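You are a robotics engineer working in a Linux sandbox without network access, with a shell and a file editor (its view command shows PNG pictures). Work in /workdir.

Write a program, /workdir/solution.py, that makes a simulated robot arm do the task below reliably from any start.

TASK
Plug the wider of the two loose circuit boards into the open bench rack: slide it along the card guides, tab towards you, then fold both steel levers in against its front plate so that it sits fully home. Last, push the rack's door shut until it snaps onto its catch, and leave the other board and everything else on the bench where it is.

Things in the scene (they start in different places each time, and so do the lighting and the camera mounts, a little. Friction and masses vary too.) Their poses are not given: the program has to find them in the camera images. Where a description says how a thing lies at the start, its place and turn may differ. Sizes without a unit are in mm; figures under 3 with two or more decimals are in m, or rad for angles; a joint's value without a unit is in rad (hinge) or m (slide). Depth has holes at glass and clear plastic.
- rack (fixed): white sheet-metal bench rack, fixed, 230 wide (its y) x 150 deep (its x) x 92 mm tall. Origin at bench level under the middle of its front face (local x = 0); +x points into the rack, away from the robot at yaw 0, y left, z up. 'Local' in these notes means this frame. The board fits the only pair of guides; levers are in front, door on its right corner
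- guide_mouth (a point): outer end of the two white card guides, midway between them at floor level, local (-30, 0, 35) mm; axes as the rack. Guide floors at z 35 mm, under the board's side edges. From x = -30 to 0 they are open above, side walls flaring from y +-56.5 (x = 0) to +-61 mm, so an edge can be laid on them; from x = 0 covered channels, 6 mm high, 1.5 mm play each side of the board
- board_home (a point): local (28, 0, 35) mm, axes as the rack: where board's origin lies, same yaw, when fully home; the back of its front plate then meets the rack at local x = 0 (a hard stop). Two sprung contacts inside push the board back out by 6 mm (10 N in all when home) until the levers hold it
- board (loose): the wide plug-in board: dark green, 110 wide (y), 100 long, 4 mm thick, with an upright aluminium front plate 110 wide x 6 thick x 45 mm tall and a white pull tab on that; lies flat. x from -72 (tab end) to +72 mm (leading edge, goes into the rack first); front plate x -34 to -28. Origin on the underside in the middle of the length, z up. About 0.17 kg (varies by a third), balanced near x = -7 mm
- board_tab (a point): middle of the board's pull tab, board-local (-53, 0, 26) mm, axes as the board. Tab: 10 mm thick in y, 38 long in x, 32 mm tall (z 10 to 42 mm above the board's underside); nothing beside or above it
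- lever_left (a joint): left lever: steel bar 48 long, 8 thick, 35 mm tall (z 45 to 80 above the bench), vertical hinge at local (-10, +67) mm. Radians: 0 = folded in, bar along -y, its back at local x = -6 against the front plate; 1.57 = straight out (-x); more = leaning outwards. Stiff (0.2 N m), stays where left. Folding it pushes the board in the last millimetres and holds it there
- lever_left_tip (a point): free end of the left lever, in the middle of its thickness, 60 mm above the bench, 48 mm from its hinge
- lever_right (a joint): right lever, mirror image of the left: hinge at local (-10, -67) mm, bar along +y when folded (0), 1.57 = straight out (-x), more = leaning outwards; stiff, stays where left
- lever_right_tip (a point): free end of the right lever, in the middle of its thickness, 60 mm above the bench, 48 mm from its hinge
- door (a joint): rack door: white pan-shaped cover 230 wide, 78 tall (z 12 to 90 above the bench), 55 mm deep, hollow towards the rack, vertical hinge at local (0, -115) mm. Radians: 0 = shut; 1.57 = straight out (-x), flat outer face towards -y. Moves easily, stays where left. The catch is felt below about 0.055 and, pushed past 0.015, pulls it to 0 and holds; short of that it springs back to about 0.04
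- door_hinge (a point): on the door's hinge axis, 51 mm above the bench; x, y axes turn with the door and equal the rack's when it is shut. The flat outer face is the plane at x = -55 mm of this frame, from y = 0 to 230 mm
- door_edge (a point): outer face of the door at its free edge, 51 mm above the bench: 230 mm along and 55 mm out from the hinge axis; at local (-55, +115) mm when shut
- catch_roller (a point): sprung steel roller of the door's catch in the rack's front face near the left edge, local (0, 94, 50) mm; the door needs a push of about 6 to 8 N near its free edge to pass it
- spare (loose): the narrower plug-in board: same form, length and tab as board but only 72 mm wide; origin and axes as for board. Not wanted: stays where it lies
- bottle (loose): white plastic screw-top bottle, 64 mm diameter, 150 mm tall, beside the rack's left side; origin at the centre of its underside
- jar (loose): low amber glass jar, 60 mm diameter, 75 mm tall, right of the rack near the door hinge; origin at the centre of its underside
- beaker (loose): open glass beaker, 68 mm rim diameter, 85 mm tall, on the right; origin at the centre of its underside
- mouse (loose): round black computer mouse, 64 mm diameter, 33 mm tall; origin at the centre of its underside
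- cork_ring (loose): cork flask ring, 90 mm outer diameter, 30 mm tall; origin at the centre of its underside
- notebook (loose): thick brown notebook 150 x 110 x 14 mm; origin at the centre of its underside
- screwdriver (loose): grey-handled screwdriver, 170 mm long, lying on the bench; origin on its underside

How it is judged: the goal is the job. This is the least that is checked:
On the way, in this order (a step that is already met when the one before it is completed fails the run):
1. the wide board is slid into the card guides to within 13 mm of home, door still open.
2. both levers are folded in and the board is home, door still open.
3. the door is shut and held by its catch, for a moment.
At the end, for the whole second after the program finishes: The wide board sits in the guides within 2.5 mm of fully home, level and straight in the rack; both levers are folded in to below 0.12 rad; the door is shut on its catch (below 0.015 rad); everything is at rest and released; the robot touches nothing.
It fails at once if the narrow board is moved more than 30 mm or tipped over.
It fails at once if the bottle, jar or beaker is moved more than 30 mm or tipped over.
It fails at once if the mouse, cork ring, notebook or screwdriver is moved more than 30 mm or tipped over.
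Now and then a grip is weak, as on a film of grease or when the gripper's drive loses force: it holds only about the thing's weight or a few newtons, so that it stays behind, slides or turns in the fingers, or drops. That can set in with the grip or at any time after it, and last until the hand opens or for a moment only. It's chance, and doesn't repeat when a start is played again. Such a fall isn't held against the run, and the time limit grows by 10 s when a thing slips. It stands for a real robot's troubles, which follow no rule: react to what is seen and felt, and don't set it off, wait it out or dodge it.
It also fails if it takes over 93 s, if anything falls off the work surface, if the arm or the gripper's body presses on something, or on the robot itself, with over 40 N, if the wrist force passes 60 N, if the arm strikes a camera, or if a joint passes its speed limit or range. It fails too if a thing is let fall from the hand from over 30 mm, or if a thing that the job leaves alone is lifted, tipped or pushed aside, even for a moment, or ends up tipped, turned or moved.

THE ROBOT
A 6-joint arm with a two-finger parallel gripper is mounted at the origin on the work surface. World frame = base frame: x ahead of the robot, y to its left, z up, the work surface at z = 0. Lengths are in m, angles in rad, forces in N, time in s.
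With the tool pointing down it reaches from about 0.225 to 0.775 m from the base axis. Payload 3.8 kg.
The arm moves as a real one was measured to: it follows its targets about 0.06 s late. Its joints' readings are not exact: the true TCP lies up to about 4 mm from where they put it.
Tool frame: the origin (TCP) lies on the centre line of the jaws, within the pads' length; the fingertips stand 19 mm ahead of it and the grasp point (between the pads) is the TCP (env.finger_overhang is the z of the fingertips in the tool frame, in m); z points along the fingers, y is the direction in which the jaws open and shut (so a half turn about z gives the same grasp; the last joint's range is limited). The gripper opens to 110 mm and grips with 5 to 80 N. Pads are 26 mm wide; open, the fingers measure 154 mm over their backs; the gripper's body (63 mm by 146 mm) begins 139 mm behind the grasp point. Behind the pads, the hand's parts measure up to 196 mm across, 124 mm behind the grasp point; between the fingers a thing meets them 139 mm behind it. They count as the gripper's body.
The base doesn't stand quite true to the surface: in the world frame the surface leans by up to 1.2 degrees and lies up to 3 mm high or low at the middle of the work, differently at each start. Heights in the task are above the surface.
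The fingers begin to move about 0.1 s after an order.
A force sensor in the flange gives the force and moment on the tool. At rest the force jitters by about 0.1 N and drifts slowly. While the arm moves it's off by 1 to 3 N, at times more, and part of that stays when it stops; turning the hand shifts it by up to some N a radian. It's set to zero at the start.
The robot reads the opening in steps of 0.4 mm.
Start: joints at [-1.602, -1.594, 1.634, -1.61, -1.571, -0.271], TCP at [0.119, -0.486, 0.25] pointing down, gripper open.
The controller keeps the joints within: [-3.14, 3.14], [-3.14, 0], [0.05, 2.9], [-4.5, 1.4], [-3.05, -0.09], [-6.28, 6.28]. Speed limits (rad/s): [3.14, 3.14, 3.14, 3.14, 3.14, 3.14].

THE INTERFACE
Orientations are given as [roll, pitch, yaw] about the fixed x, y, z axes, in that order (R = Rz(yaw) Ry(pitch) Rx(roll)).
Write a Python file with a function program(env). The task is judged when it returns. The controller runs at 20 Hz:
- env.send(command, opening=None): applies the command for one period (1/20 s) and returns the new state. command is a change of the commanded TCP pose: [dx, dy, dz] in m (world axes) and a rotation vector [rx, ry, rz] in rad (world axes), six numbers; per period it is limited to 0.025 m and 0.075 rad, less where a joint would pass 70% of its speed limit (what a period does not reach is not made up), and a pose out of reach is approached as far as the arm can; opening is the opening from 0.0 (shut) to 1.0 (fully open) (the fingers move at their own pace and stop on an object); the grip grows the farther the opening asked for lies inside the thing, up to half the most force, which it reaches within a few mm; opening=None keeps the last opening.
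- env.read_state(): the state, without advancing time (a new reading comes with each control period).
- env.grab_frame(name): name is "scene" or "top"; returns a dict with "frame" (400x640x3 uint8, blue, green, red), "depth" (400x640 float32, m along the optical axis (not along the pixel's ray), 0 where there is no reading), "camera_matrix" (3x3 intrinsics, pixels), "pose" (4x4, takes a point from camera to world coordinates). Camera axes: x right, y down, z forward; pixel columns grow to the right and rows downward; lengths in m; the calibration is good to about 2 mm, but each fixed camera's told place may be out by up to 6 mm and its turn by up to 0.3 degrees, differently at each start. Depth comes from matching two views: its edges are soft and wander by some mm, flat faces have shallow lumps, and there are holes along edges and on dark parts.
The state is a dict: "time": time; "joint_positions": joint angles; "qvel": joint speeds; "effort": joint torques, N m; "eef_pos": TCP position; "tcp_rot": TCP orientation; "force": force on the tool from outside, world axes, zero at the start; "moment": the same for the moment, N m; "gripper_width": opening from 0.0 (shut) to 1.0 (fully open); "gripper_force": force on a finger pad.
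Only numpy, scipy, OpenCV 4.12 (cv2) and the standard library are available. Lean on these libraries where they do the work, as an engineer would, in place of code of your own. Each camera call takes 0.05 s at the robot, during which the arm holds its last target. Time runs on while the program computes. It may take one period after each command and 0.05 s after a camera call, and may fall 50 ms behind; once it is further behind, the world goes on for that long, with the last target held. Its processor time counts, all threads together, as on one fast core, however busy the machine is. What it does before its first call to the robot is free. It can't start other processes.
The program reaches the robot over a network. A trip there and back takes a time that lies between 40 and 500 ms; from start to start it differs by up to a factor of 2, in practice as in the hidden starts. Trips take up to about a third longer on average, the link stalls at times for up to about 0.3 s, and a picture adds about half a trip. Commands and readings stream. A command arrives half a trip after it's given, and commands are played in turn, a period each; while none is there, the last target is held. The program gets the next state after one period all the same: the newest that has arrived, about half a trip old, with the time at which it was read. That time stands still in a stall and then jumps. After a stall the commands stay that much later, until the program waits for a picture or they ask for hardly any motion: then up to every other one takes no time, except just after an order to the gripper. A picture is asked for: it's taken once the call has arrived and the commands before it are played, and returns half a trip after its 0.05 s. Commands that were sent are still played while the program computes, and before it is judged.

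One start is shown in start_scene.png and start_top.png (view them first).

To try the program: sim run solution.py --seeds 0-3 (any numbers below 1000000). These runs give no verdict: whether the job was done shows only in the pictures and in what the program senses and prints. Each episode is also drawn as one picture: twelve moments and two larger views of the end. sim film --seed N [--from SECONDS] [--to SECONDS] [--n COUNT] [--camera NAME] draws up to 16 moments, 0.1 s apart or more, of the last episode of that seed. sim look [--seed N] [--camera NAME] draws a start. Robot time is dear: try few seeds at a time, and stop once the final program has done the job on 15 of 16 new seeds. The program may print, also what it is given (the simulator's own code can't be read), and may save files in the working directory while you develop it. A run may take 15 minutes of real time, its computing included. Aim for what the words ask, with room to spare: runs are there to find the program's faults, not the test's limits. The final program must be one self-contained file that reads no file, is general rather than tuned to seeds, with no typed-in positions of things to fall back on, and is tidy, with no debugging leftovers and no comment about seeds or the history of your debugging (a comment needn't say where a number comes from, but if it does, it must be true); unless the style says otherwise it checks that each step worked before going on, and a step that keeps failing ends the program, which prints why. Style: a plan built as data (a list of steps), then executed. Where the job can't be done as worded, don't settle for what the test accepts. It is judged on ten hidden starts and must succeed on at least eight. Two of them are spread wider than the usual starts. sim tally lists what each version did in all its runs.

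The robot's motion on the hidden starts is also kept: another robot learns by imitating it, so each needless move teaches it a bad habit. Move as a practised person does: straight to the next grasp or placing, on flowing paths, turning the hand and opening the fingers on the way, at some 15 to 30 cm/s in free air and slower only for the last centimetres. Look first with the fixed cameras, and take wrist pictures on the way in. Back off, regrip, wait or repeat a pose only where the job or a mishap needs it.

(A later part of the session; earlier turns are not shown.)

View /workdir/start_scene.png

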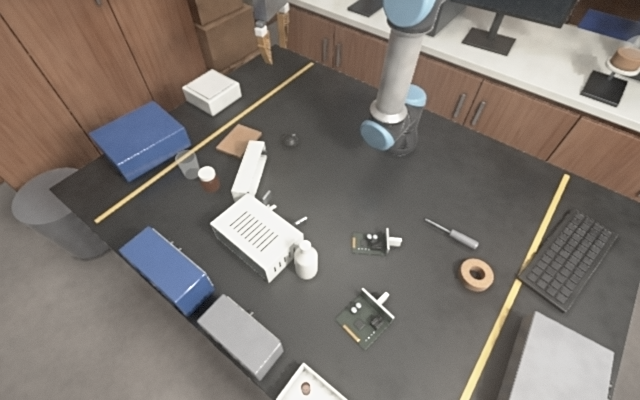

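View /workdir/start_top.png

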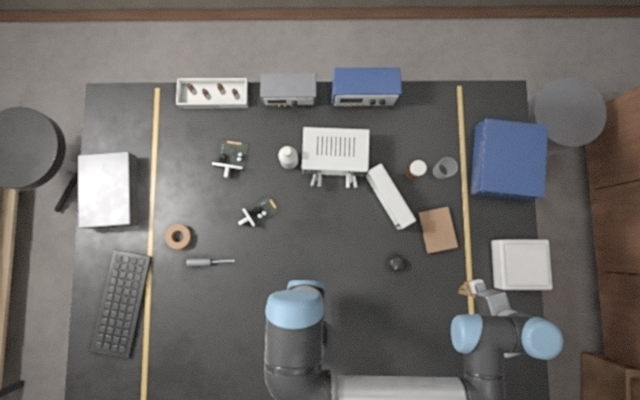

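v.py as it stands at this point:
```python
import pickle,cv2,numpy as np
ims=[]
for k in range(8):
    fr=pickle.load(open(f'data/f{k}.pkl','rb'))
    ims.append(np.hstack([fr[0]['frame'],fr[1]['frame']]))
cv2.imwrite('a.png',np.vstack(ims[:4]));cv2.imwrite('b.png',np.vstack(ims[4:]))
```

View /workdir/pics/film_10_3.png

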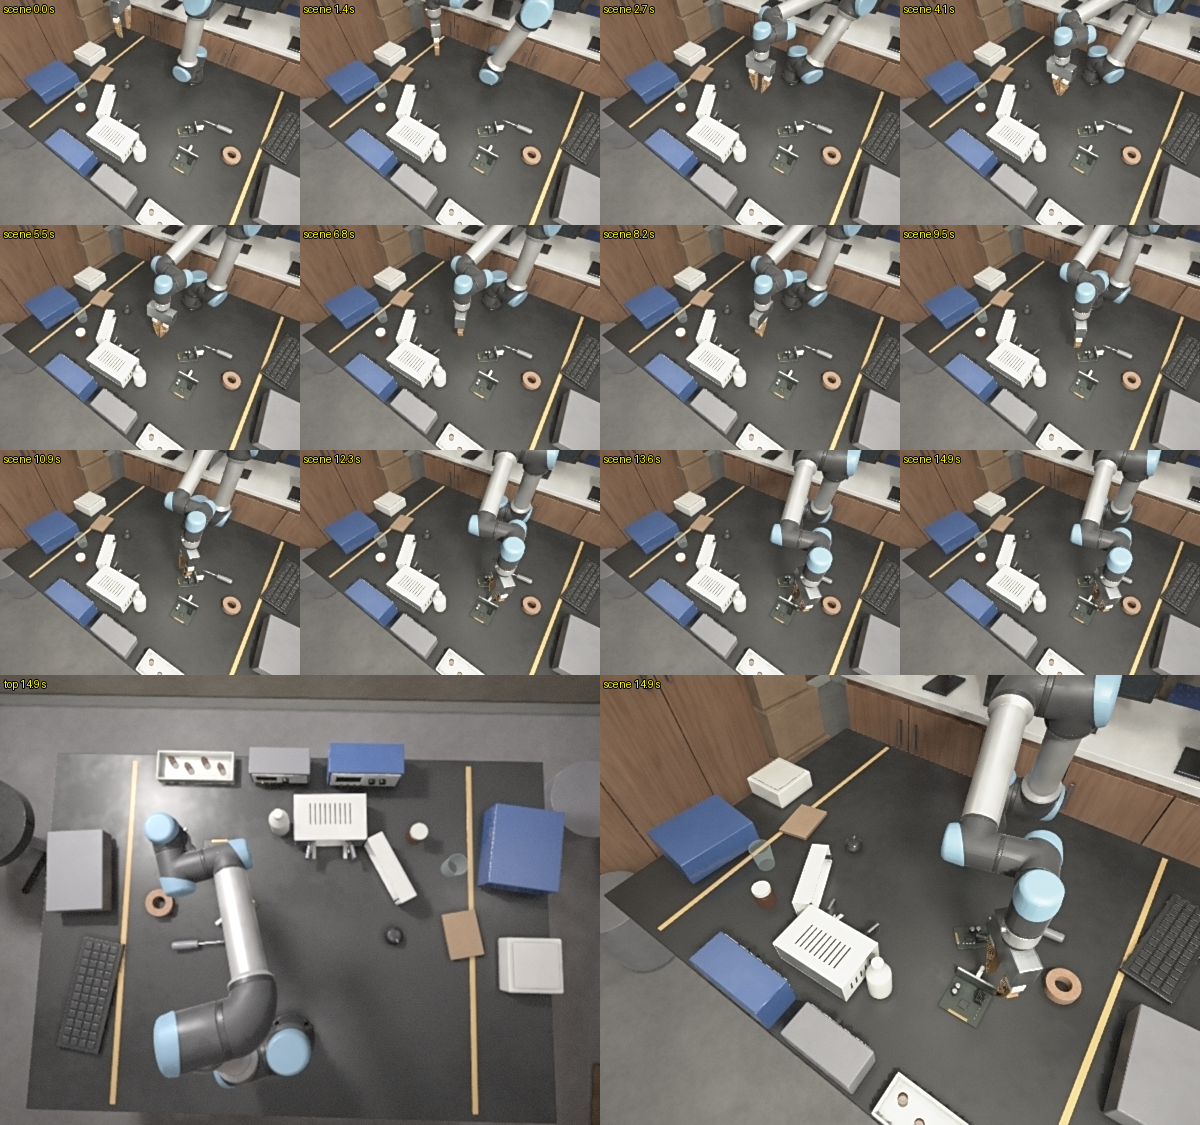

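```bash
cd /workdir; cat > p_head.py <<'E'
"""Plug the wide board into the rack, fold both levers in and shut the door.

All poses are in the rack's frame. Each camera is tied to that frame by the
bench plane and the rack as it sees them. The arm is tied to it first by the
cameras' told poses, then more exactly by a look at the hand beside the rack.
"""
from collections import namedtuple
from itertools import product

import cv2
import numpy as np
from numpy.linalg import inv, norm
from scipy import ndimage
from scipy.spatial.transform import Rotation

cv2.setNumThreads(1)

MM = 1e-3
PERIOD = 0.05
CAMERAS = ("top", "scene")
LEFT, RIGHT = 1, -1

RACK_TOP = 92 * MM
GUIDE_FLOOR = 35 * MM
BOARD_HOME = 28 * MM
LEADING_EDGE = 72 * MM
LEVER_HINGE = np.array([-10, 67]) * MM
DOOR_HINGE = np.array([0, -115]) * MM
DOOR_DEPTH = 55 * MM
FULL_OPENING = 110 * MM
PAD_HALF_WIDTH = 13 * MM


class StepFailed(Exception):
    """A step did not have the effect it should."""


# ---------------------------------------------------------------- geometry

def pose(x=0.0, y=0.0, z=0.0, yaw=0.0, pitch=0.0, roll=0.0):
    matrix = np.eye(4)
    matrix[:3, :3] = Rotation.from_euler("ZYX", [yaw, pitch, roll]).as_matrix()
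    matrix[:3, 3] = x, y, z
    return matrix


def coords(matrix, near_yaw=0.0):
    """The inverse of pose(), with the yaw unwrapped to lie near near_yaw."""
    yaw, pitch, roll = Rotation.from_matrix(matrix[:3, :3]).as_euler("ZYX")
    return np.r_[matrix[:3, 3], near_yaw + wrap(yaw - near_yaw), pitch, roll]


def wrap(angle, span=2 * np.pi):
    return (angle + span / 2) % span - span / 2


def apply(matrix, points):
    return np.asarray(points) @ matrix[:3, :3].T + matrix[:3, 3]


def box(x0, x1, y0, y1, z0, z1):
    """The faces of a box given in mm: top first, bottom left out."""
    corners = np.array(list(product((x0, x1), (y0, y1), (z0, z1)))) * MM
    return corners[[[1, 5, 7, 3], [0, 1, 3, 2], [4, 6, 7, 5], [0, 4, 5, 1], [2, 3, 7, 6]]]


def patch(x0, x1, y0, y1, z):
    return box(x0, x1, y0, y1, z, z)[:1]


def placed(matrix, parts):
    return [apply(matrix, part) for part in parts]


def door_frame(angle):
    return pose(*DOOR_HINGE, 0, angle)


def lever_frame(side, angle):
    """Origin on the hinge, x along the bar."""
    return pose(LEVER_HINGE[0], side * LEVER_HINGE[1], 0, -side * (np.pi / 2 + angle))


# Models are lists of convex parts; a part hides those listed after it.
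RACK = [np.vstack([patch(50, 120, y - 2, y + 2, 92) for y in range(-64, 65, 16)]),
        box(0, 150, -115, 115, 0, 92)]
DOOR = [box(-55, 0, 0, 230, 12, 90)]
LEVER = [box(0, 48, -4, 4, 45, 80)]
BOARD = [box(-34, -28, -55, 55, 0, 45), box(-72, -34, -5, 5, 10, 42),
         box(-3, 7, -40, -30, 4, 22), box(13, 23, -40, -30, 4, 22), box(-16, 12, 18, 42, 4, 24),
         patch(62, 72, -28, 28, 4), patch(-28, 72, -55, 55, 4)]
HAND = [box(-25, 25, -73, 73, 139, 211)]

E
cat > p_vis.py <<'E'
# -------------------------------------------------------------- perception

CELL = 4 * MM
GRID = np.dstack(np.meshgrid(np.arange(-0.5, 0.25, CELL), np.arange(-0.6, 0.7, CELL),
                             indexing="ij"))


def cell_of(points):
    """The (fractional) row and column in GRID of points on the bench."""
    return np.moveaxis((points[..., :2] - GRID[0, 0]) / CELL, -1, 0)


class View:
    """One picture, and the pose of its camera in a frame that lies on the bench."""

    def __init__(self, shot, camera):
        self.image = shot["frame"].astype(np.float32)
        self.matrix = shot["camera_matrix"]
        self.camera = camera
        self.points = apply(camera, self.cloud(shot))
        self.height = self.points[..., 2].astype(np.float32)

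    @staticmethod
    def cloud(shot):
        rows, cols = np.indices(shot["depth"].shape)
        rays = np.dstack([cols, rows, np.ones_like(rows)]) @ inv(shot["camera_matrix"]).T
        return rays * np.where(shot["depth"] > 0, shot["depth"], np.nan)[..., None]

    def project(self, points):
        scaled = apply(inv(self.camera), points) @ self.matrix.T
        return scaled[..., :2] / scaled[..., 2:]

    def height_towards(self, points):
        """The height of what is seen in the direction of each of a 2-D array of points."""
        pixels = self.project(points).astype(np.float32)
        return cv2.remap(self.height, pixels, None, cv2.INTER_NEAREST, borderValue=np.nan)

    def level(self, z):
        return self.height_towards(np.dstack([GRID, np.full(GRID.shape[:2], z)]))


class Sketch:
    """Draws a model near its edges in one view, each face in the colour that fits best."""

    BLUR, MARGIN, OUTLIER, NOISE = 0.9, 3, 25.0, 40.0

    def __init__(self, view, parts):
        self.view = view
        eye = view.camera[:3, 3]
        self.facing = [(np.cross(p[:, 1] - p[:, 0], p[:, 2] - p[:, 1]) * (eye - p[:, 0])).sum(1) > 0
                       for p in parts]
        quads = np.vstack([view.project(p[f]) for p, f in zip(parts, self.facing)])
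        band = np.zeros(view.height.shape, np.uint8)
        cv2.polylines(band, list(np.round(quads).astype(np.int32)), True, 1, 2 * self.MARGIN + 1)
        # Leave out pixels where something stands well above the model and hides it.
        top = max(p[..., 2].max() for p in parts)
        band[cv2.dilate(np.uint8(view.height > top + 25 * MM), np.ones((3, 3))) > 0] = 0
        rows, cols = np.nonzero(band)
        self.pixels = np.array([cols, rows, np.ones_like(rows)], np.float32)
        self.seen = view.image[rows, cols]
        self.backdrop = (self.pixels - [[quads[..., 0].mean()], [quads[..., 1].mean()], [0]]) \
            / [[30], [30], [1]]
        self.weight = np.ones(len(rows))

    def coverage(self, parts):
        """How much of each pixel every face, and the backdrop, takes up."""
        free, layers = np.ones(self.pixels.shape[1], np.float32), []
        for part, facing in zip(parts, self.facing):
            quads = self.view.project(part[facing])
            normals = (np.roll(quads, -1, axis=1) - quads)[..., ::-1] * [1, -1]
            normals /= norm(normals, axis=2, keepdims=True) * self.BLUR
            lines = np.dstack([normals, -(normals * quads).sum(2)]).astype(np.float32)
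            inside = np.tanh(lines @ self.pixels)
            faces = np.maximum(inside[:, :2] + inside[:, 2:], 0).prod(1) / 4
            layers.append(faces * free)
            free = free * np.maximum(1 - faces.sum(0), 0)
        return np.vstack(layers + [self.backdrop * free]).T

    def linearise(self, parts, nudged):
        """Weighted residuals, and their change for each nudged model."""
        cover = self.coverage(parts)
        weighted = cover.T * self.weight
        colours_of = np.linalg.solve(weighted @ cover + 0.01 * np.eye(len(weighted)), weighted)
        colours = colours_of @ self.seen
        drawn = cover @ colours
        changes = [self.coverage(other) @ colours - drawn for other in nudged]
        scale = np.sqrt(self.weight)[:, None] / self.NOISE
        residual = self.seen - drawn
        self.weight = 1 / (1 + (residual ** 2).mean(1) / self.OUTLIER ** 2)
        return (residual * scale).ravel(), np.array(
            [((change - cover @ (colours_of @ change)) * scale).ravel() for change in changes])


def fit(views, model, guess, spread):
    """Refine the parameters of model(*parameters) against the colour pictures."""
    guess, spread, nudge = np.array(guess, float), np.array(spread, float), 0.02
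    shift = np.zeros(len(guess))
    for iterations in (4, 6):
        sketches = [Sketch(view, model(*(guess + shift * spread))) for view in views]
        for _ in range(iterations):
            values = guess + shift * spread
            parts = model(*values)
            nudged = [model(*(values + step)) for step in np.diag(nudge * spread)]
            residuals, slopes = zip(*(sketch.linearise(parts, nudged) for sketch in sketches))
            slope = np.hstack(slopes) / nudge
            step = np.linalg.solve(slope @ slope.T + np.eye(len(guess)),
                                   slope @ np.hstack(residuals) - shift)
            shift += step
            if abs(step).max() < 0.01:
                break
    return guess + shift * spread


def bench_frame(shot):
    """A frame on the bench plane, under the middle of the arm's workspace."""
    points = apply(shot["pose"], View.cloud(shot)[::2, ::2]).reshape(-1, 3) - [0.5, 0, 0]
    points = points[(abs(points[:, 0]) < 0.28) & (abs(points[:, 1]) < 0.45)]
    terms, plane = np.c_[points[:, :2], np.ones(len(points))], np.zeros(3)
    for band in (0.025, 0.012, 0.007, 0.007):
        near = abs(points[:, 2] - terms @ plane) < band
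        plane = np.linalg.lstsq(terms[near], points[near, 2], rcond=None)[0]
    return pose(0.5, 0, plane[2], 0, -np.arctan(plane[0]), np.arctan(plane[1]))


def find_rack(shot):
    """The rack's pose in the world, as one camera sees it."""
    bench = bench_frame(shot) @ pose(0.15)
    view = View(shot, inv(bench) @ shot["pose"])
    lids = np.uint8(abs(view.level(RACK_TOP) - RACK_TOP) < 12 * MM)
    lids = cv2.morphologyEx(lids, cv2.MORPH_CLOSE, np.ones((2, 2)))
    lids = cv2.morphologyEx(lids, cv2.MORPH_OPEN,
                            cv2.getStructuringElement(cv2.MORPH_ELLIPSE, (21, 21)))
    found = []
    for outline in cv2.findContours(lids, cv2.RETR_EXTERNAL, cv2.CHAIN_APPROX_NONE)[0]:
        points = GRID[outline[:, 0, 1], outline[:, 0, 0]].astype(np.float32)
        centre, size, degrees = cv2.minAreaRect(points)
        yaw = wrap(np.radians(degrees + 90 * (size[0] > size[1])), np.pi)
        found.append((norm(np.sort(size) + CELL - [0.15, 0.23]), *centre, yaw))
    if not found or min(found)[0] > 30 * MM:
        raise StepFailed("the rack is not in sight")

    def frame(x, y, yaw):
        return pose(x, y, 0, yaw) @ pose(-75 * MM)

    def outline(*values):
        return placed(frame(*values), RACK[1:])

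    def with_vents(*values):
        return placed(frame(*values), RACK)

    rough = fit([view], outline, min(found)[1:], [0.02, 0.02, 0.2])
    return bench @ frame(*fit([view], with_vents, rough, [0.01, 0.01, 0.1]))


def board_templates():
    """The T that front plate and tab make from above, centred on the plate, at each yaw."""
    u, v = (np.indices((41, 41)) - 20) * CELL
    for yaw in np.radians(np.arange(0, 360, 6)):
        x, y = u * np.cos(yaw) + v * np.sin(yaw), v * np.cos(yaw) - u * np.sin(yaw)
        gap = np.minimum(np.hypot(x, np.maximum(abs(y) - 52 * MM, 0)),
                         np.hypot(y, np.maximum(abs(x + 20 * MM) - 18 * MM, 0)))
        on, off = np.exp(-(gap / (5 * MM)) ** 2), (gap > 10 * MM) & (gap < 22 * MM)
        yield yaw, np.float32(on / on.sum() - off / off.sum())


BOARD_TEMPLATES = list(board_templates())


def board_model(*values):
    return placed(pose(*values), BOARD)


def find_board(views):
    """The pose of the wide board where it lies on the bench."""
    heights = np.array([view.level(42 * MM) for view in views])
    raised = np.float32(np.where(heights < 60 * MM, np.clip(heights / (35 * MM), 0, 1), 0).mean(0))
    matches = []
    for yaw, template in BOARD_TEMPLATES:
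        _, score, _, (col, row) = cv2.minMaxLoc(cv2.matchTemplate(raised, template, cv2.TM_CCORR))
        matches.append((score, *GRID[row + 20, col + 20], yaw))
    score, x, y, yaw = max(matches)
    x, y = apply(pose(x, y, 0, yaw), [31 * MM, 0, 0])[:2]
    x, y, yaw = fit(views, lambda x, y, yaw: board_model(x, y, 0, yaw), [x, y, yaw],
                    [0.01, 0.01, 0.1])
    return pose(x, y, 0, yaw), score, max(m[0] for m in matches if norm(np.subtract(m[1:3], (x, y))) > .08)if any(norm(np.subtract(m[1:3], (x, y))) > .08 for m in matches) else 0


def best_angle(views, angles, frame, points):
    """The angle at which the depth pictures best show a surface at frame(angle)'s points."""
    swept = np.array([apply(frame(angle), points) for angle in angles])
    misses = [abs(view.height_towards(swept) - swept[..., 2]) for view in views]
    support = np.nan_to_num(np.clip(1 - np.array(misses) / (25 * MM), 0, 1)).mean((0, 2))
    return angles[ndimage.gaussian_filter1d(support, 1.5, mode="nearest").argmax()]


def find_door(views):
    top = np.array(list(product(range(-50, 0, 9), range(60, 230, 10), [90]))) * MM
    rough = best_angle(views, np.arange(0, 2.9, 0.02), door_frame, top)
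    return fit(views, lambda angle: placed(door_frame(angle), DOOR), [rough], [0.1])[0]


def find_lever(views, side):
    top = np.array(list(product(range(22, 47, 3), (-2, 2), [80]))) * MM
    rough = best_angle(views, np.arange(0, 2.4, 0.04), lambda angle: lever_frame(side, angle), top)
    return rough, fit(views, lambda angle: placed(lever_frame(side, angle), LEVER), [rough], [0.1])[0]


E
cat > t2.py <<'E'
exec(open('p_head.py').read()+open('p_vis.py').read())
import pickle,time
np.set_printoptions(suppress=True,precision=4,linewidth=200)
B=[];ims=[]
def ortho(v,T,xr,yr,z,res=.5):
    x,y=np.meshgrid(np.arange(xr[1],xr[0],-res)*MM,np.arange(yr[1],yr[0],-res)*MM,indexing='ij')
    return cv2.remap(v.image,v.project(apply(T,np.dstack([x,y,np.full_like(x,z*MM)]))).astype(np.float32),None,cv2.INTER_CUBIC)
for k in range(8):
    fr=pickle.load(open(f'data/f{k}.pkl','rb'));t=time.time()
    rs=[find_rack(f) for f in fr[:2]];t1=time.time()
    vs=[View(f,inv(r)@f['pose']) for f,r in zip(fr,rs)]
    b,s,s2=find_board(vs);t2=time.time();d=find_door(vs);l=[find_lever(vs,s) for s in (1,-1)];t3=time.time()
    print(k,coords(rs[0]),coords(rs[1])-coords(rs[0]),np.diff([t,t1,t2,t3]))
    c=coords(b);print('   ',c[:4],round(s,2),round(s2,2),round(d,3),np.array(l).ravel())
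    print('     6dof',fit(vs,board_model,c,[.01,.01,.01,.1,.1,.1])-c)
    B+=[[ortho(v,b,(-80,80),(-65,65),z,.4) for z in (4,14,20,26)] for v in vs]
cv2.imwrite('a.png',np.hstack(np.mean(B,0)).astype(np.uint8))
E
OMP_NUM_THREADS=1 python3 t2.py
```

View /workdir/a.png

```text
0 [ 0.6358 -0.0101  0.0001 -0.1963  0.0039  0.0128] [-0.014  -0.0024  0.0035 -0.0006  0.0045  0.0004] [0.1321 0.1024 0.0323]
    [-0.2005  0.3209  0.     -2.3126] 0.62 0.59 1.935 [1.8    1.7945 1.6    1.6227]
     6dof [-0.0017  0.0003 -0.0029  0.0005 -0.0044 -0.014 ]
1 [ 0.5786 -0.0444 -0.0011  0.1798  0.0159  0.0076] [ 0.0069 -0.0093 -0.0049  0.0012 -0.0001 -0.0027] [0.1084 0.1103 0.0348]
    [0.0772 0.3212 0.     2.1763] 0.57 0.5 2.105 [1.88   1.8053 1.6    1.5913]
     6dof [ 0.      0.0004 -0.0004 -0.0009 -0.0057 -0.0075]
2 [ 0.6537 -0.0137  0.0093 -0.1612 -0.0049  0.0163] [-0.0065  0.0049 -0.011  -0.0004  0.0045  0.0038] [0.114  0.1125 0.0324]
    [-0.0774  0.3519  0.      1.3867] 0.67 0.59 2.02 [1.84   1.875  1.64   1.6483]
     6dof [-0.0009 -0.0001 -0.0028 -0.0012  0.003   0.0011]
3 [ 0.6345 -0.1151  0.0058  0.0332 -0.0179  0.0022] [ 0.0023  0.0071 -0.0006 -0.0023 -0.0022  0.0018] [0.1166 0.1049 0.0331]
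    [-0.0446  0.3696  0.      0.0143] 0.63 0.48 2.043 [1.84   1.7976 1.64   1.7381]
     6dof [-0.0002  0.0004 -0.0006 -0.0035  0.0017  0.0141]
4 [ 0.6039  0.0243 -0.0045 -0.1735  0.014  -0.0058] [-0.0012  0.0002  0.005   0.0097  0.      0.0012] [0.0972 0.1093 0.0326]
    [-0.1083  0.3061  0.     -1.8535] 0.64 0.6 2.08 [1.72   1.6787 1.68   1.6913]
     6dof [-0.0013 -0.0007 -0.0033  0.0019 -0.0171  0.0046]
5 [ 0.6373 -0.0734 -0.0009 -0.0923  0.0016  0.0175] [ 0.0037 -0.001   0.0038  0.0117  0.0027 -0.0019] [0.1096 0.1108 0.0381]
    [-0.1104  0.1559  0.      0.7705] 0.6 0.5 2.088 [1.76   1.7206 1.48   1.6031]
     6dof [-0.0011 -0.0009 -0.003   0.0009 -0.002  -0.0035]
6 [ 0.577   0.0079 -0.0018 -0.0478  0.0127 -0.0005] [ 0.0031  0.0013 -0.0007  0.0005  0.0009  0.004 ] [0.0904 0.1015 0.0342]
    [-0.0258  0.3075  0.     -2.8892] 0.67 0.6 2.118 [1.6    1.6489 1.76   1.7856]
     6dof [-0.0015 -0.0004 -0.0026  0.0042 -0.0162  0.0038]
7 [ 0.5769 -0.0196  0.0035 -0.1058 -0.0109  0.016 ] [-0.004   0.0041  0.0008 -0.0084  0.0067  0.0021] [0.1214 0.1064 0.0324]
    [-0.04    0.3393  0.     -2.3477] 0.7 0.6 2.121 [1.84   1.7591 1.68   1.7763]
     6dof [-0.0005 -0.0002 -0.001  -0.0023 -0.0068  0.0125]
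```

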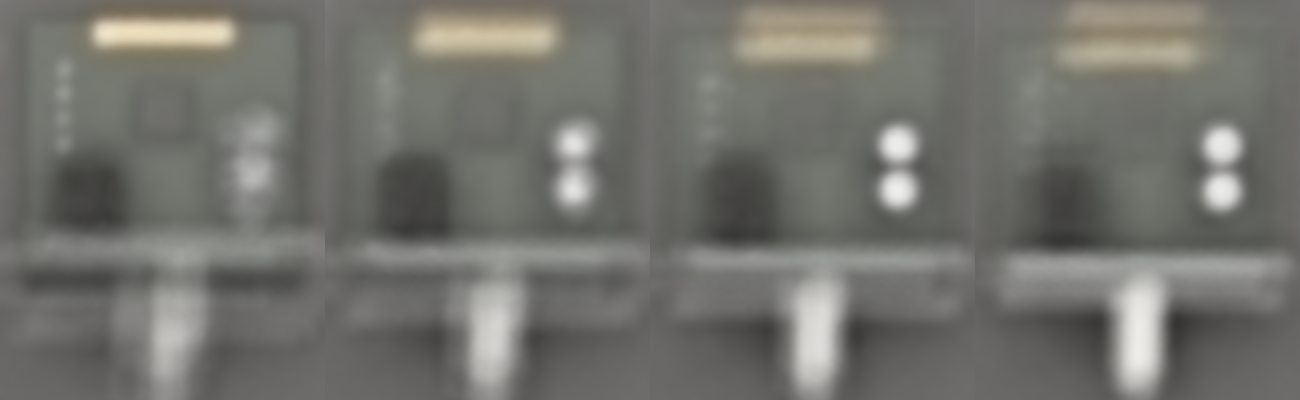

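```bash
cd /workdir; python3 - <<'E'
import re
h=open('p_head.py').read()
h=h.replace("box(-3, 7, -40, -30, 4, 22), box(13, 23, -40, -30, 4, 22), box(-16, 12, 18, 42, 4, 24),","box(-2, 10, -40, -28, 4, 24), box(16, 28, -40, -28, 4, 24), box(-14, 16, 15, 41, 4, 22),")
open('p_head.py','w').write(h)
v=open('p_vis.py').read()
a=v.index('def board_templates');b=v.index('def best_angle')
v=v[:a]+'''def board_model(*values):
    return placed(pose(*values), BOARD)


def find_board(views):
    """The pose of the wide board: front plate and tab make a T that the narrow one can't fill."""
    heights = np.array([view.level(42 * MM) for view in views])
    raised = np.where(heights < 65 * MM, np.clip(heights / (35 * MM), 0, 1), 0).mean(0)
    ridge = ndimage.gaussian_filter(raised, 0.5) - ndimage.gaussian_filter(raised, 4)
    joints = GRID[ridge > 0.2]
    limbs = np.array([[(0, 44), (0, 50)], [(0, -44), (0, -50)], [(0, 16), (0, 30)],
                      [(0, -16), (0, -30)], [(-20, 0), (-34, 0)]]) * MM
    matches = []
    for yaw in np.radians(np.arange(0, 360, 4)):
        points = joints[:, None, None] + limbs @ pose(yaw=yaw)[:2, :2].T
        support = ndimage.map_coordinates(ridge, cell_of(points), order=1).mean(2)
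        score = support.min(1) + 0.3 * support.mean(1)
        matches.append((score.max(), *joints[score.argmax()], yaw))
    score, x, y, yaw = max(matches)
    s2=max([m[0] for m in matches if norm(np.subtract(m[1:3], (x, y))) > .04]+[0])
    x, y = apply(pose(x, y, 0, yaw), [31 * MM, 0, 0])[:2]
    x, y, yaw = fit(views, lambda x, y, yaw: board_model(x, y, 0, yaw), [x, y, yaw],
                    [0.01, 0.01, 0.1])
    return pose(x, y, 0, yaw), score, s2


'''+v[b:]
open('p_vis.py','w').write(v)
E
OMP_NUM_THREADS=1 python3 t2.py
cat > p_arm.py <<'E'
# ------------------------------------------------------------------ motion

FAST, BRISK, SLOW = 0.28, 0.15, 0.05
ACCELERATION = 0.7
# How far, in m, a change of each pose coordinate counts along a path.
METRIC = np.array([1, 1, 1, 0.21, 0.21, 0.21])

# A path passes `at` (pose coordinates), arriving at `speed` and cutting the corner by `blend`.
Via = namedtuple("Via", "at speed blend opening", defaults=(FAST, 0.0, None))


def timed_path(start, vias, end_speed=0.0):
    """One set point per period along a rounded polyline, and the via that each heads for."""
    corners = np.array([start] + [via.at for via in vias])
    legs = np.diff(corners, axis=0)
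    lengths = np.maximum(norm(legs * METRIC, axis=1), 1e-9)
    points, goals = [corners[0]], [0]
    for i, via in enumerate(vias):
        cut = min(via.blend, *lengths[i:i + 2] / 2) if i + 1 < len(vias) else 0
        entry = corners[i + 1] - legs[i] * cut / lengths[i]
        points += list(np.linspace(points[-1], entry, 4 + int(lengths[i] / MM))[1:])
        goals += [i] * (len(points) - len(goals))
        if cut:
            leave = corners[i + 1] + legs[i + 1] * cut / lengths[i + 1]
            u = np.linspace(0, 1, 13)[1:, None]
            points += list((1 - u) ** 2 * entry + 2 * u * (1 - u) * corners[i + 1] + u * u * leave)
            goals += [i] * 6 + [i + 1] * 6
    points, goals = np.array(points), np.array(goals)
    distinct = np.r_[True, norm(np.diff(points, axis=0), axis=1) > 1e-8]
    points, goals = points[distinct], goals[distinct]
    if len(points) < 3:
        return [(corners[-1], vias[-1])]
    chords = np.diff(points, axis=0) * METRIC
    ds = norm(chords, axis=1)
    bend = norm(np.diff(chords / ds[:, None], axis=0), axis=1) / (ds[1:] + ds[:-1]) * 2
    speed = np.array([vias[goal].speed for goal in goals])
    speed[1:-1] = np.minimum(speed[1:-1], np.sqrt(1.5 * ACCELERATION / (bend + 1e-6)))
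    speed[[0, -1]] = 0, end_speed
    # Limit the acceleration forwards and backwards along the path.
    reach = 2 * ACCELERATION * np.r_[0, np.cumsum(ds)]
    squared = np.minimum.accumulate(speed ** 2 - reach) + reach
    squared = np.minimum.accumulate((squared + reach)[::-1])[::-1] - reach
    speed = np.sqrt(np.maximum(squared, 0))
    times = np.r_[0, np.cumsum(2 * ds / (speed[1:] + speed[:-1]))]
    ticks = np.linspace(0, times[-1], int(np.ceil(times[-1] / PERIOD)) + 1)[1:]
    samples = np.array([np.interp(ticks, times, column) for column in points.T]).T
    return list(zip(samples, (vias[goal] for goal in goals[np.searchsorted(times, ticks)])))


class Arm:
    """Moves the hand in the rack's frame. The hand's z points up and its jaws open along y."""

    def __init__(self, env, rack):
        self.env = env
        self.rack = rack
        self.state = env.read_state()
        self.tool = pose(roll=np.pi)
        self.sent = self.measured_tool()
        self.yaw = 0.0

    def measured_tool(self):
        return pose(*self.state["eef_pos"], *self.state["tcp_rot"][::-1])

    def to_hand(self, tool):
        return coords(inv(self.rack) @ tool @ inv(self.tool), self.yaw)

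    @property
    def target(self):
        return self.to_hand(self.sent)

    @property
    def hand(self):
        return self.to_hand(self.measured_tool())

    @property
    def force(self):
        return self.state["force"] @ self.rack[:3, :3]

    @property
    def moment(self):
        return self.state["moment"] @ self.rack[:3, :3]

    @property
    def opening(self):
        return self.state["gripper_width"] * FULL_OPENING

    def face(self, yaw):
        """Take as the hand's front whichever of its two sides points nearer to yaw."""
        if abs(wrap(self.target[3] - yaw)) > np.pi / 2:
            self.tool = pose(yaw=np.pi) @ self.tool
        self.yaw = yaw

    def step(self, hand, opening=None):
        tool = self.rack @ pose(*hand) @ self.tool
        turn = Rotation.from_matrix(tool[:3, :3] @ self.sent[:3, :3].T).as_rotvec()
        self.state = self.env.send(np.r_[tool[:3, 3] - self.sent[:3, 3], turn],
                                   None if opening is None else opening / FULL_OPENING)
        self.sent, self.yaw = tool, hand[3]

    def move(self, *vias, until=None, end_speed=0.0):
        """Follow a path; True if `until` stopped it on the way."""
        for hand, via in timed_path(self.target, vias, end_speed):
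            self.step(hand, via.opening)
            if until and until():
                return True
        return False

    def wait(self, until, seconds, opening=None):
        for _ in range(round(seconds / PERIOD)):
            self.step(self.target, opening)
            if until():
                return True
        return False

    def settle(self):
        self.wait(lambda: norm((self.hand - self.target) * METRIC) < 0.3 * MM, 0.8)


E
cat > log.py <<'E'
import pickle,numpy as np
class Log:
    def __init__(s,env): s.env=env;s.rows=[];s.shots=[];s.finger_overhang=env.finger_overhang;s.marks=[];s.cum=np.zeros(3)
    def read_state(s): return s.env.read_state()
    def send(s,c,opening=None):
        st=s.env.send(c,opening);s.cum=s.cum+c[:3];s.rows.append(dict(st,cmd=np.array(c),op=opening,cum=s.cum));return st
    def grab_frame(s,n):
        f=s.env.grab_frame(n);s.shots.append((n,f,s.env.read_state()));return f
    def save(s,**k):
        key=int(abs(s.shots[0][1]['pose'][0,3])*1e6)
        pickle.dump(dict(rows=s.rows,shots=s.shots,**k),open(f'/workdir/logs/{key}.pkl','wb'));print('log',key)
E
mkdir -p logs
cat > x1.py <<'E'
import sys;sys.path.insert(0,'/workdir')
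from log import Log
np.set_printoptions(suppress=True,precision=4,linewidth=200)
def program(env):
    env=Log(env)
    fr=[env.grab_frame(n) for n in CAMERAS]
    rs=[find_rack(f) for f in fr]; cams=[inv(r)@f['pose'] for f,r in zip(fr,rs)]
    vs=[View(f,c) for f,c in zip(fr,cams)]
    b=find_board(vs)[0]; rack=pose(*(coords(rs[0])+coords(rs[1]))/2)
    arm=Arm(env,rack); G=pose(-.058,0,.031)
    c=coords(b@G); y0=arm.target[3]; c[3]=y0+wrap(c[3]-y0,np.pi); d=coords(b)[3]-c[3]
    c=coords(b@G); arm.face(c[3]); up=np.array([0,0,1,0,0,0])
    mid=(arm.target+c)/2; mid[:3]=-.25,0,.2
    arm.move(Via(mid,FAST,.2,.04),Via(c+up*.09,FAST,.05),Via(c+up*.02,BRISK,.01),Via(c,SLOW))
    arm.wait(lambda:0,1.2,0)
    n0=len(env.rows)
    st=coords(pose(-.144,0,.05)@G)
    arm.move(Via(c+up*.08,BRISK,.03),Via(st+up*.03,FAST,.03),Via(st,BRISK))
    arm.settle()
    vs=[View(env.grab_frame(n),c) for n,c in zip(CAMERAS,cams)]
    e=coords(pose(*arm.target)@inv(G)); m=fit(vs,board_model,e,[.01,.01,.01,.1,.1,.1]); print(e,m-e)
    m4=fit(vs,lambda *p:board_model(*p,0,0),e[:4],[.01,.01,.01,.1]); print(m4-e[:4])
    off=np.r_[m4-e[:4],0,0]; off[3]=0
    at=lambda x,z: coords(pose(x-.072,0,z)@G)-off
    arm.move(Via(at(-.014,.040),BRISK)); arm.wait(lambda:0,.5)
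    n1=len(env.rows); f0=arm.force
    arm.move(Via(at(-.014,.029),.004),until=lambda:arm.force[2]-f0[2]>3); arm.wait(lambda:0,.5)
    arm.move(Via(at(-.014,.040),.004)); arm.wait(lambda:0,.5)
    for r in env.rows[n1-3::2]: print(round(r['time'],2),(apply(inv(rack),r['eef_pos'])+off[:3]-G[:3,3]).round(5)*1e3,(r['force']@rack[:3,:3]).round(2),(r['moment']@rack[:3,:3]).round(3),round(r['gripper_force'],1),round(r['gripper_width']*110,1))
    vs=[View(env.grab_frame(n),c) for n,c in zip(CAMERAS,cams)]
    env.save(rack=rack,cams=cams)
E
cat p_head.py p_vis.py p_arm.py x1.py > run.py; sim run run.py --seeds 3
```

```text
0 [ 0.6358 -0.0101  0.0001 -0.1963  0.0039  0.0128] [-0.014  -0.0024  0.0035 -0.0006  0.0045  0.0004] [0.1285 0.1944 0.031 ]
    [-0.2005  0.3211  0.     -2.3167] 0.45 0.22 1.935 [1.8    1.7945 1.6    1.6227]
     6dof [-0.0014 -0.0001 -0.0029  0.0028 -0.0035 -0.0017]
1 [ 0.5786 -0.0444 -0.0011  0.1798  0.0159  0.0076] [ 0.0069 -0.0093 -0.0049  0.0012 -0.0001 -0.0027] [0.1172 0.1943 0.0366]
    [0.0774 0.3211 0.     2.1746] 0.46 0.27 2.105 [1.88   1.8053 1.6    1.5913]
     6dof [-0.0005  0.0001 -0.0009 -0.0005 -0.0014  0.005 ]
2 [ 0.6537 -0.0137  0.0093 -0.1612 -0.0049  0.0163] [-0.0065  0.0049 -0.011  -0.0004  0.0045  0.0038] [0.1113 0.2014 0.0316]
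    [-0.0773  0.3518  0.      1.3862] 0.52 0.28 2.02 [1.84   1.875  1.64   1.6483]
     6dof [-0.0016  0.     -0.0027 -0.0053  0.0055  0.0251]
3 [ 0.6345 -0.1151  0.0058  0.0332 -0.0179  0.0022] [ 0.0023  0.0071 -0.0006 -0.0023 -0.0022  0.0018] [0.1133 0.2105 0.0336]
    [-0.0447  0.37    0.      0.0136] 0.53 0.27 2.043 [1.84   1.7976 1.64   1.7381]
     6dof [-0.0004  0.0002 -0.0009 -0.0022  0.0068  0.0136]
4 [ 0.6039  0.0243 -0.0045 -0.1735  0.014  -0.0058] [-0.0012  0.0002  0.005   0.0097  0.      0.0012] [0.0995 0.1863 0.0342]
    [-0.1084  0.3064  0.     -1.8571] 0.54 0.21 2.08 [1.72   1.6787 1.68   1.6913]
     6dof [-0.0016 -0.0007 -0.0035  0.0024 -0.0153 -0.001 ]
5 [ 0.6373 -0.0734 -0.0009 -0.0923  0.0016  0.0175] [ 0.0037 -0.001   0.0038  0.0117  0.0027 -0.0019] [0.098  0.2026 0.0386]
    [-0.1104  0.1556  0.      0.7696] 0.44 0.22 2.088 [1.76   1.7206 1.48   1.6031]
     6dof [-0.0013 -0.001  -0.0034  0.0001  0.0024 -0.0012]
6 [ 0.577   0.0079 -0.0018 -0.0478  0.0127 -0.0005] [ 0.0031  0.0013 -0.0007  0.0005  0.0009  0.004 ] [0.1025 0.1763 0.036 ]
    [-0.0257  0.3073  0.     -2.8895] 0.56 0.28 2.118 [1.6    1.6489 1.76   1.7856]
     6dof [-0.0014 -0.0005 -0.0024  0.004  -0.015   0.0098]
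7 [ 0.5769 -0.0196  0.0035 -0.1058 -0.0109  0.016 ] [-0.004   0.0041  0.0008 -0.0084  0.0067  0.0021] [0.1079 0.1893 0.0333]
    [-0.0399  0.3395  0.     -2.3523] 0.6 0.25 2.121 [1.84   1.7591 1.68   1.7763]
     6dof [-0.0002 -0.0003 -0.001   0.0008 -0.0034  0.0138]
seed 3: ran (17.81 s, 0.51 s of it while the program computed)
  peaks (forces smoothed over 0.04 s; joint_speed as a share of its limit): {'wrist_N': 8.79, 'joint_speed': 0.23}
  printed:
    [-0.144  0.     0.05   0.     0.    -0.   ] [-0.0004  0.0031 -0.0052  0.0223  0.1067  0.0125]
    [-0.0005  0.0012 -0.0104  0.0387]
    10.68 [-86.3    0.12  39.67] [-2.52  0.25 -4.19] [-0.097  0.33   0.009] 40.0 7.5
    10.78 [-86.31   0.12  39.66] [-2.58  0.32 -4.3 ] [-0.077  0.306  0.016] 40.0 7.5
    10.88 [-86.31   0.12  39.67] [-2.46  0.18 -4.34] [-0.075  0.299  0.005] 40.0 7.5
    10.97 [-86.31   0.11  39.58] [-2.58  0.22 -4.14] [-0.052  0.384  0.023] 40.0 7.5
    11.07 [-86.33   0.12  39.38] [-2.89  0.27 -3.93] [-0.054  0.469  0.04 ] 40.0 7.5
    11.18 [-86.32   0.1   39.2 ] [-2.83  0.15 -3.63] [-0.078  0.425  0.032] 40.0 7.5
    11.27 [-86.29   0.1   39.04] [-2.86  0.06 -3.47] [-0.089  0.38   0.011] 40.0 7.5
    11.38 [-86.26   0.09  38.81] [-2.6   0.29 -3.18] [-0.069  0.324  0.015] 40.0 7.5
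    11.47 [-86.21   0.08  38.45] [-2.64  0.29 -3.1 ] [-0.059  0.272  0.018] 40.0 7.5
    11.57 [-86.18   0.07  38.09] [-2.62  0.27 -2.57] [-0.05   0.193 -0.003] 40.0 7.5
    11.68 [-86.15   0.07  37.72] [-2.44 -0.01 -2.28] [-0.023  0.151  0.014] 40.0 7.5
    11.78 [-86.13   0.06  37.34] [-2.29  0.07 -2.3 ] [-0.019  0.158  0.004] 40.0 7.5
    11.87 [-86.14   0.06  36.97] [-2.12 -0.09 -2.49] [-0.028  0.143  0.002] 40.0 7.5
    11.97 [-86.14   0.06  36.54] [-2.08  0.13 -2.46] [-0.028  0.149  0.016] 40.0 7.5
    12.07 [-86.14   0.06  36.14] [-2.05 -0.11 -2.36] [-0.037  0.146  0.002] 40.0 7.5
    12.18 [-86.14   0.07  35.74] [-1.8   0.22 -1.96] [-0.035  0.144 -0.004] 40.0 7.5
    12.28 [-86.13   0.07  35.35] [-1.91  0.12 -2.1 ] [-0.028  0.144  0.008] 40.0 7.5
    12.37 [-86.14   0.06  34.99] [-2.05 -0.13 -2.01] [-0.027  0.154  0.011] 40.0 7.5
    12.47 [-86.14   0.06  34.59] [-2.09 -0.25 -2.09] [-0.029  0.148  0.005] 40.0 7.5
    12.57 [-86.13   0.06  34.17] [-1.88  0.25 -1.78] [-0.013  0.12   0.015] 40.0 7.5
    12.68 [-86.11   0.06  33.79] [-1.92  0.12 -1.83] [-0.018  0.133  0.007] 40.0 7.5
    12.78 [-86.09   0.04  33.42] [-2.09 -0.   -1.39] [-0.003  0.119  0.003] 40.0 7.5
    12.88 [-86.07   0.03  33.05] [-2.37  0.22 -1.1 ] [0.01  0.113 0.009] 40.0 7.5
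    12.97 [-86.06   0.03  32.7 ] [-2.15  0.16 -1.12] [-0.001  0.099  0.003] 40.0 7.5
    13.07 [-86.06   0.03  32.65] [-2.53  0.03 -1.16] [0.014 0.104 0.017] 40.0 7.5
    13.18 [-86.05   0.02  32.67] [-2.15  0.19 -0.94] [0.005 0.103 0.001] 40.0 7.5
    13.28 [-86.05   0.02  32.68] [-2.69 -0.07 -0.95] [-0.002  0.111 -0.004] 40.0 7.5
    13.38 [-86.05   0.02  32.67] [-2.32  0.2  -0.85] [0.004 0.108 0.01 ] 40.0 7.5
    13.47 [-86.06   0.03  32.67] [-2.4 -0.  -1.1] [0.005 0.072 0.019] 40.0 7.5
    13.57 [-86.02   0.02  32.85] [-2.04  0.32 -1.33] [-0.004 -0.024 -0.011] 40.0 7.5
    13.68 [-86.02   0.03  33.06] [-1.65  0.14 -1.59] [-0.007 -0.024 -0.013] 40.0 7.5
    13.78 [-86.03   0.03  33.24] [-1.94  0.02 -1.44] [-0.02   0.012 -0.005] 40.0 7.5
    13.88 [-86.07   0.04  33.49] [-1.9   0.05 -1.9 ] [-0.022  0.033  0.001] 40.0 7.5
    13.97 [-86.09   0.05  33.85] [-2.05  0.37 -2.09] [-0.015  0.088  0.004] 40.0 7.5
    14.07 [-86.12   0.05  34.23] [-2.27  0.4  -2.17] [-0.032  0.12   0.003] 40.0 7.5
    14.18 [-86.14   0.05  34.61] [-1.9   0.24 -2.2 ] [-0.019  0.139 -0.005] 40.0 7.5
    14.27 [-86.13   0.05  34.97] [-2.24  0.51 -2.33] [-0.016  0.149  0.006] 40.0 7.5
    14.38 [-86.14   0.06  35.39] [-1.93  0.35 -2.31] [-0.03   0.14   0.002] 40.0 7.5
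    14.47 [-86.14   0.06  35.79] [-1.84 -0.04 -2.36] [-0.026  0.145  0.007] 40.0 7.5
    14.57 [-86.14   0.06  36.2 ] [-2.16  0.22 -2.36] [-0.018  0.141  0.001] 40.0 7.5
    14.68 [-86.14   0.06  36.58] [-2.41  0.11 -2.51] [-0.022  0.137  0.008] 40.0 7.5
    14.78 [-86.14   0.06  36.99] [-2.22  0.26 -2.45] [-0.024  0.147  0.002] 40.0 7.5
    14.88 [-86.15   0.06  37.38] [-2.25  0.13 -2.49] [-0.025  0.145 -0.003] 40.0 7.5
    14.97 [-86.14   0.05  37.78] [-2.36  0.18 -2.51] [-0.039  0.154  0.005] 40.0 7.5
    15.07 [-86.16   0.07  38.15] [-2.22 -0.35 -3.01] [-0.043  0.167  0.009] 40.0 7.5
    15.18 [-86.19   0.09  38.52] [-1.89 -0.05 -3.24] [-0.055  0.178 -0.01 ] 40.0 7.5
    15.28 [-86.22   0.1   38.88] [-2.06  0.1  -3.59] [-0.047  0.198  0.003] 40.0 7.5
    15.38 [-86.22   0.1   39.14] [-1.69  0.15 -3.75] [-0.058  0.211 -0.001] 40.0 7.5
    15.47 [-86.26   0.12  39.31] [-1.85  0.04 -4.04] [-0.061  0.208  0.006] 40.0 7.5
    15.57 [-86.27   0.12  39.49] [-1.61 -0.11 -4.46] [-0.058  0.222  0.024] 40.0 7.5
    15.68 [-86.28   0.12  39.67] [-1.47  0.17 -4.28] [-0.054  0.22   0.019] 40.0 7.5
    15.77 [-86.29   0.13  39.68] [-1.29  0.2  -4.32] [-0.051  0.209  0.003] 40.0 7.5
    15.88 [-86.29   0.14  39.66] [-1.42 -0.02 -4.43] [-0.052  0.246  0.009] 40.0 7.5
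    15.97 [-86.29   0.14  39.67] [-1.37  0.13 -4.38] [-0.057  0.232 -0.002] 40.0 7.5
    log 272394
seed 3 drawn, picture: /workdir/pics/film_11_3.png
1 run
```

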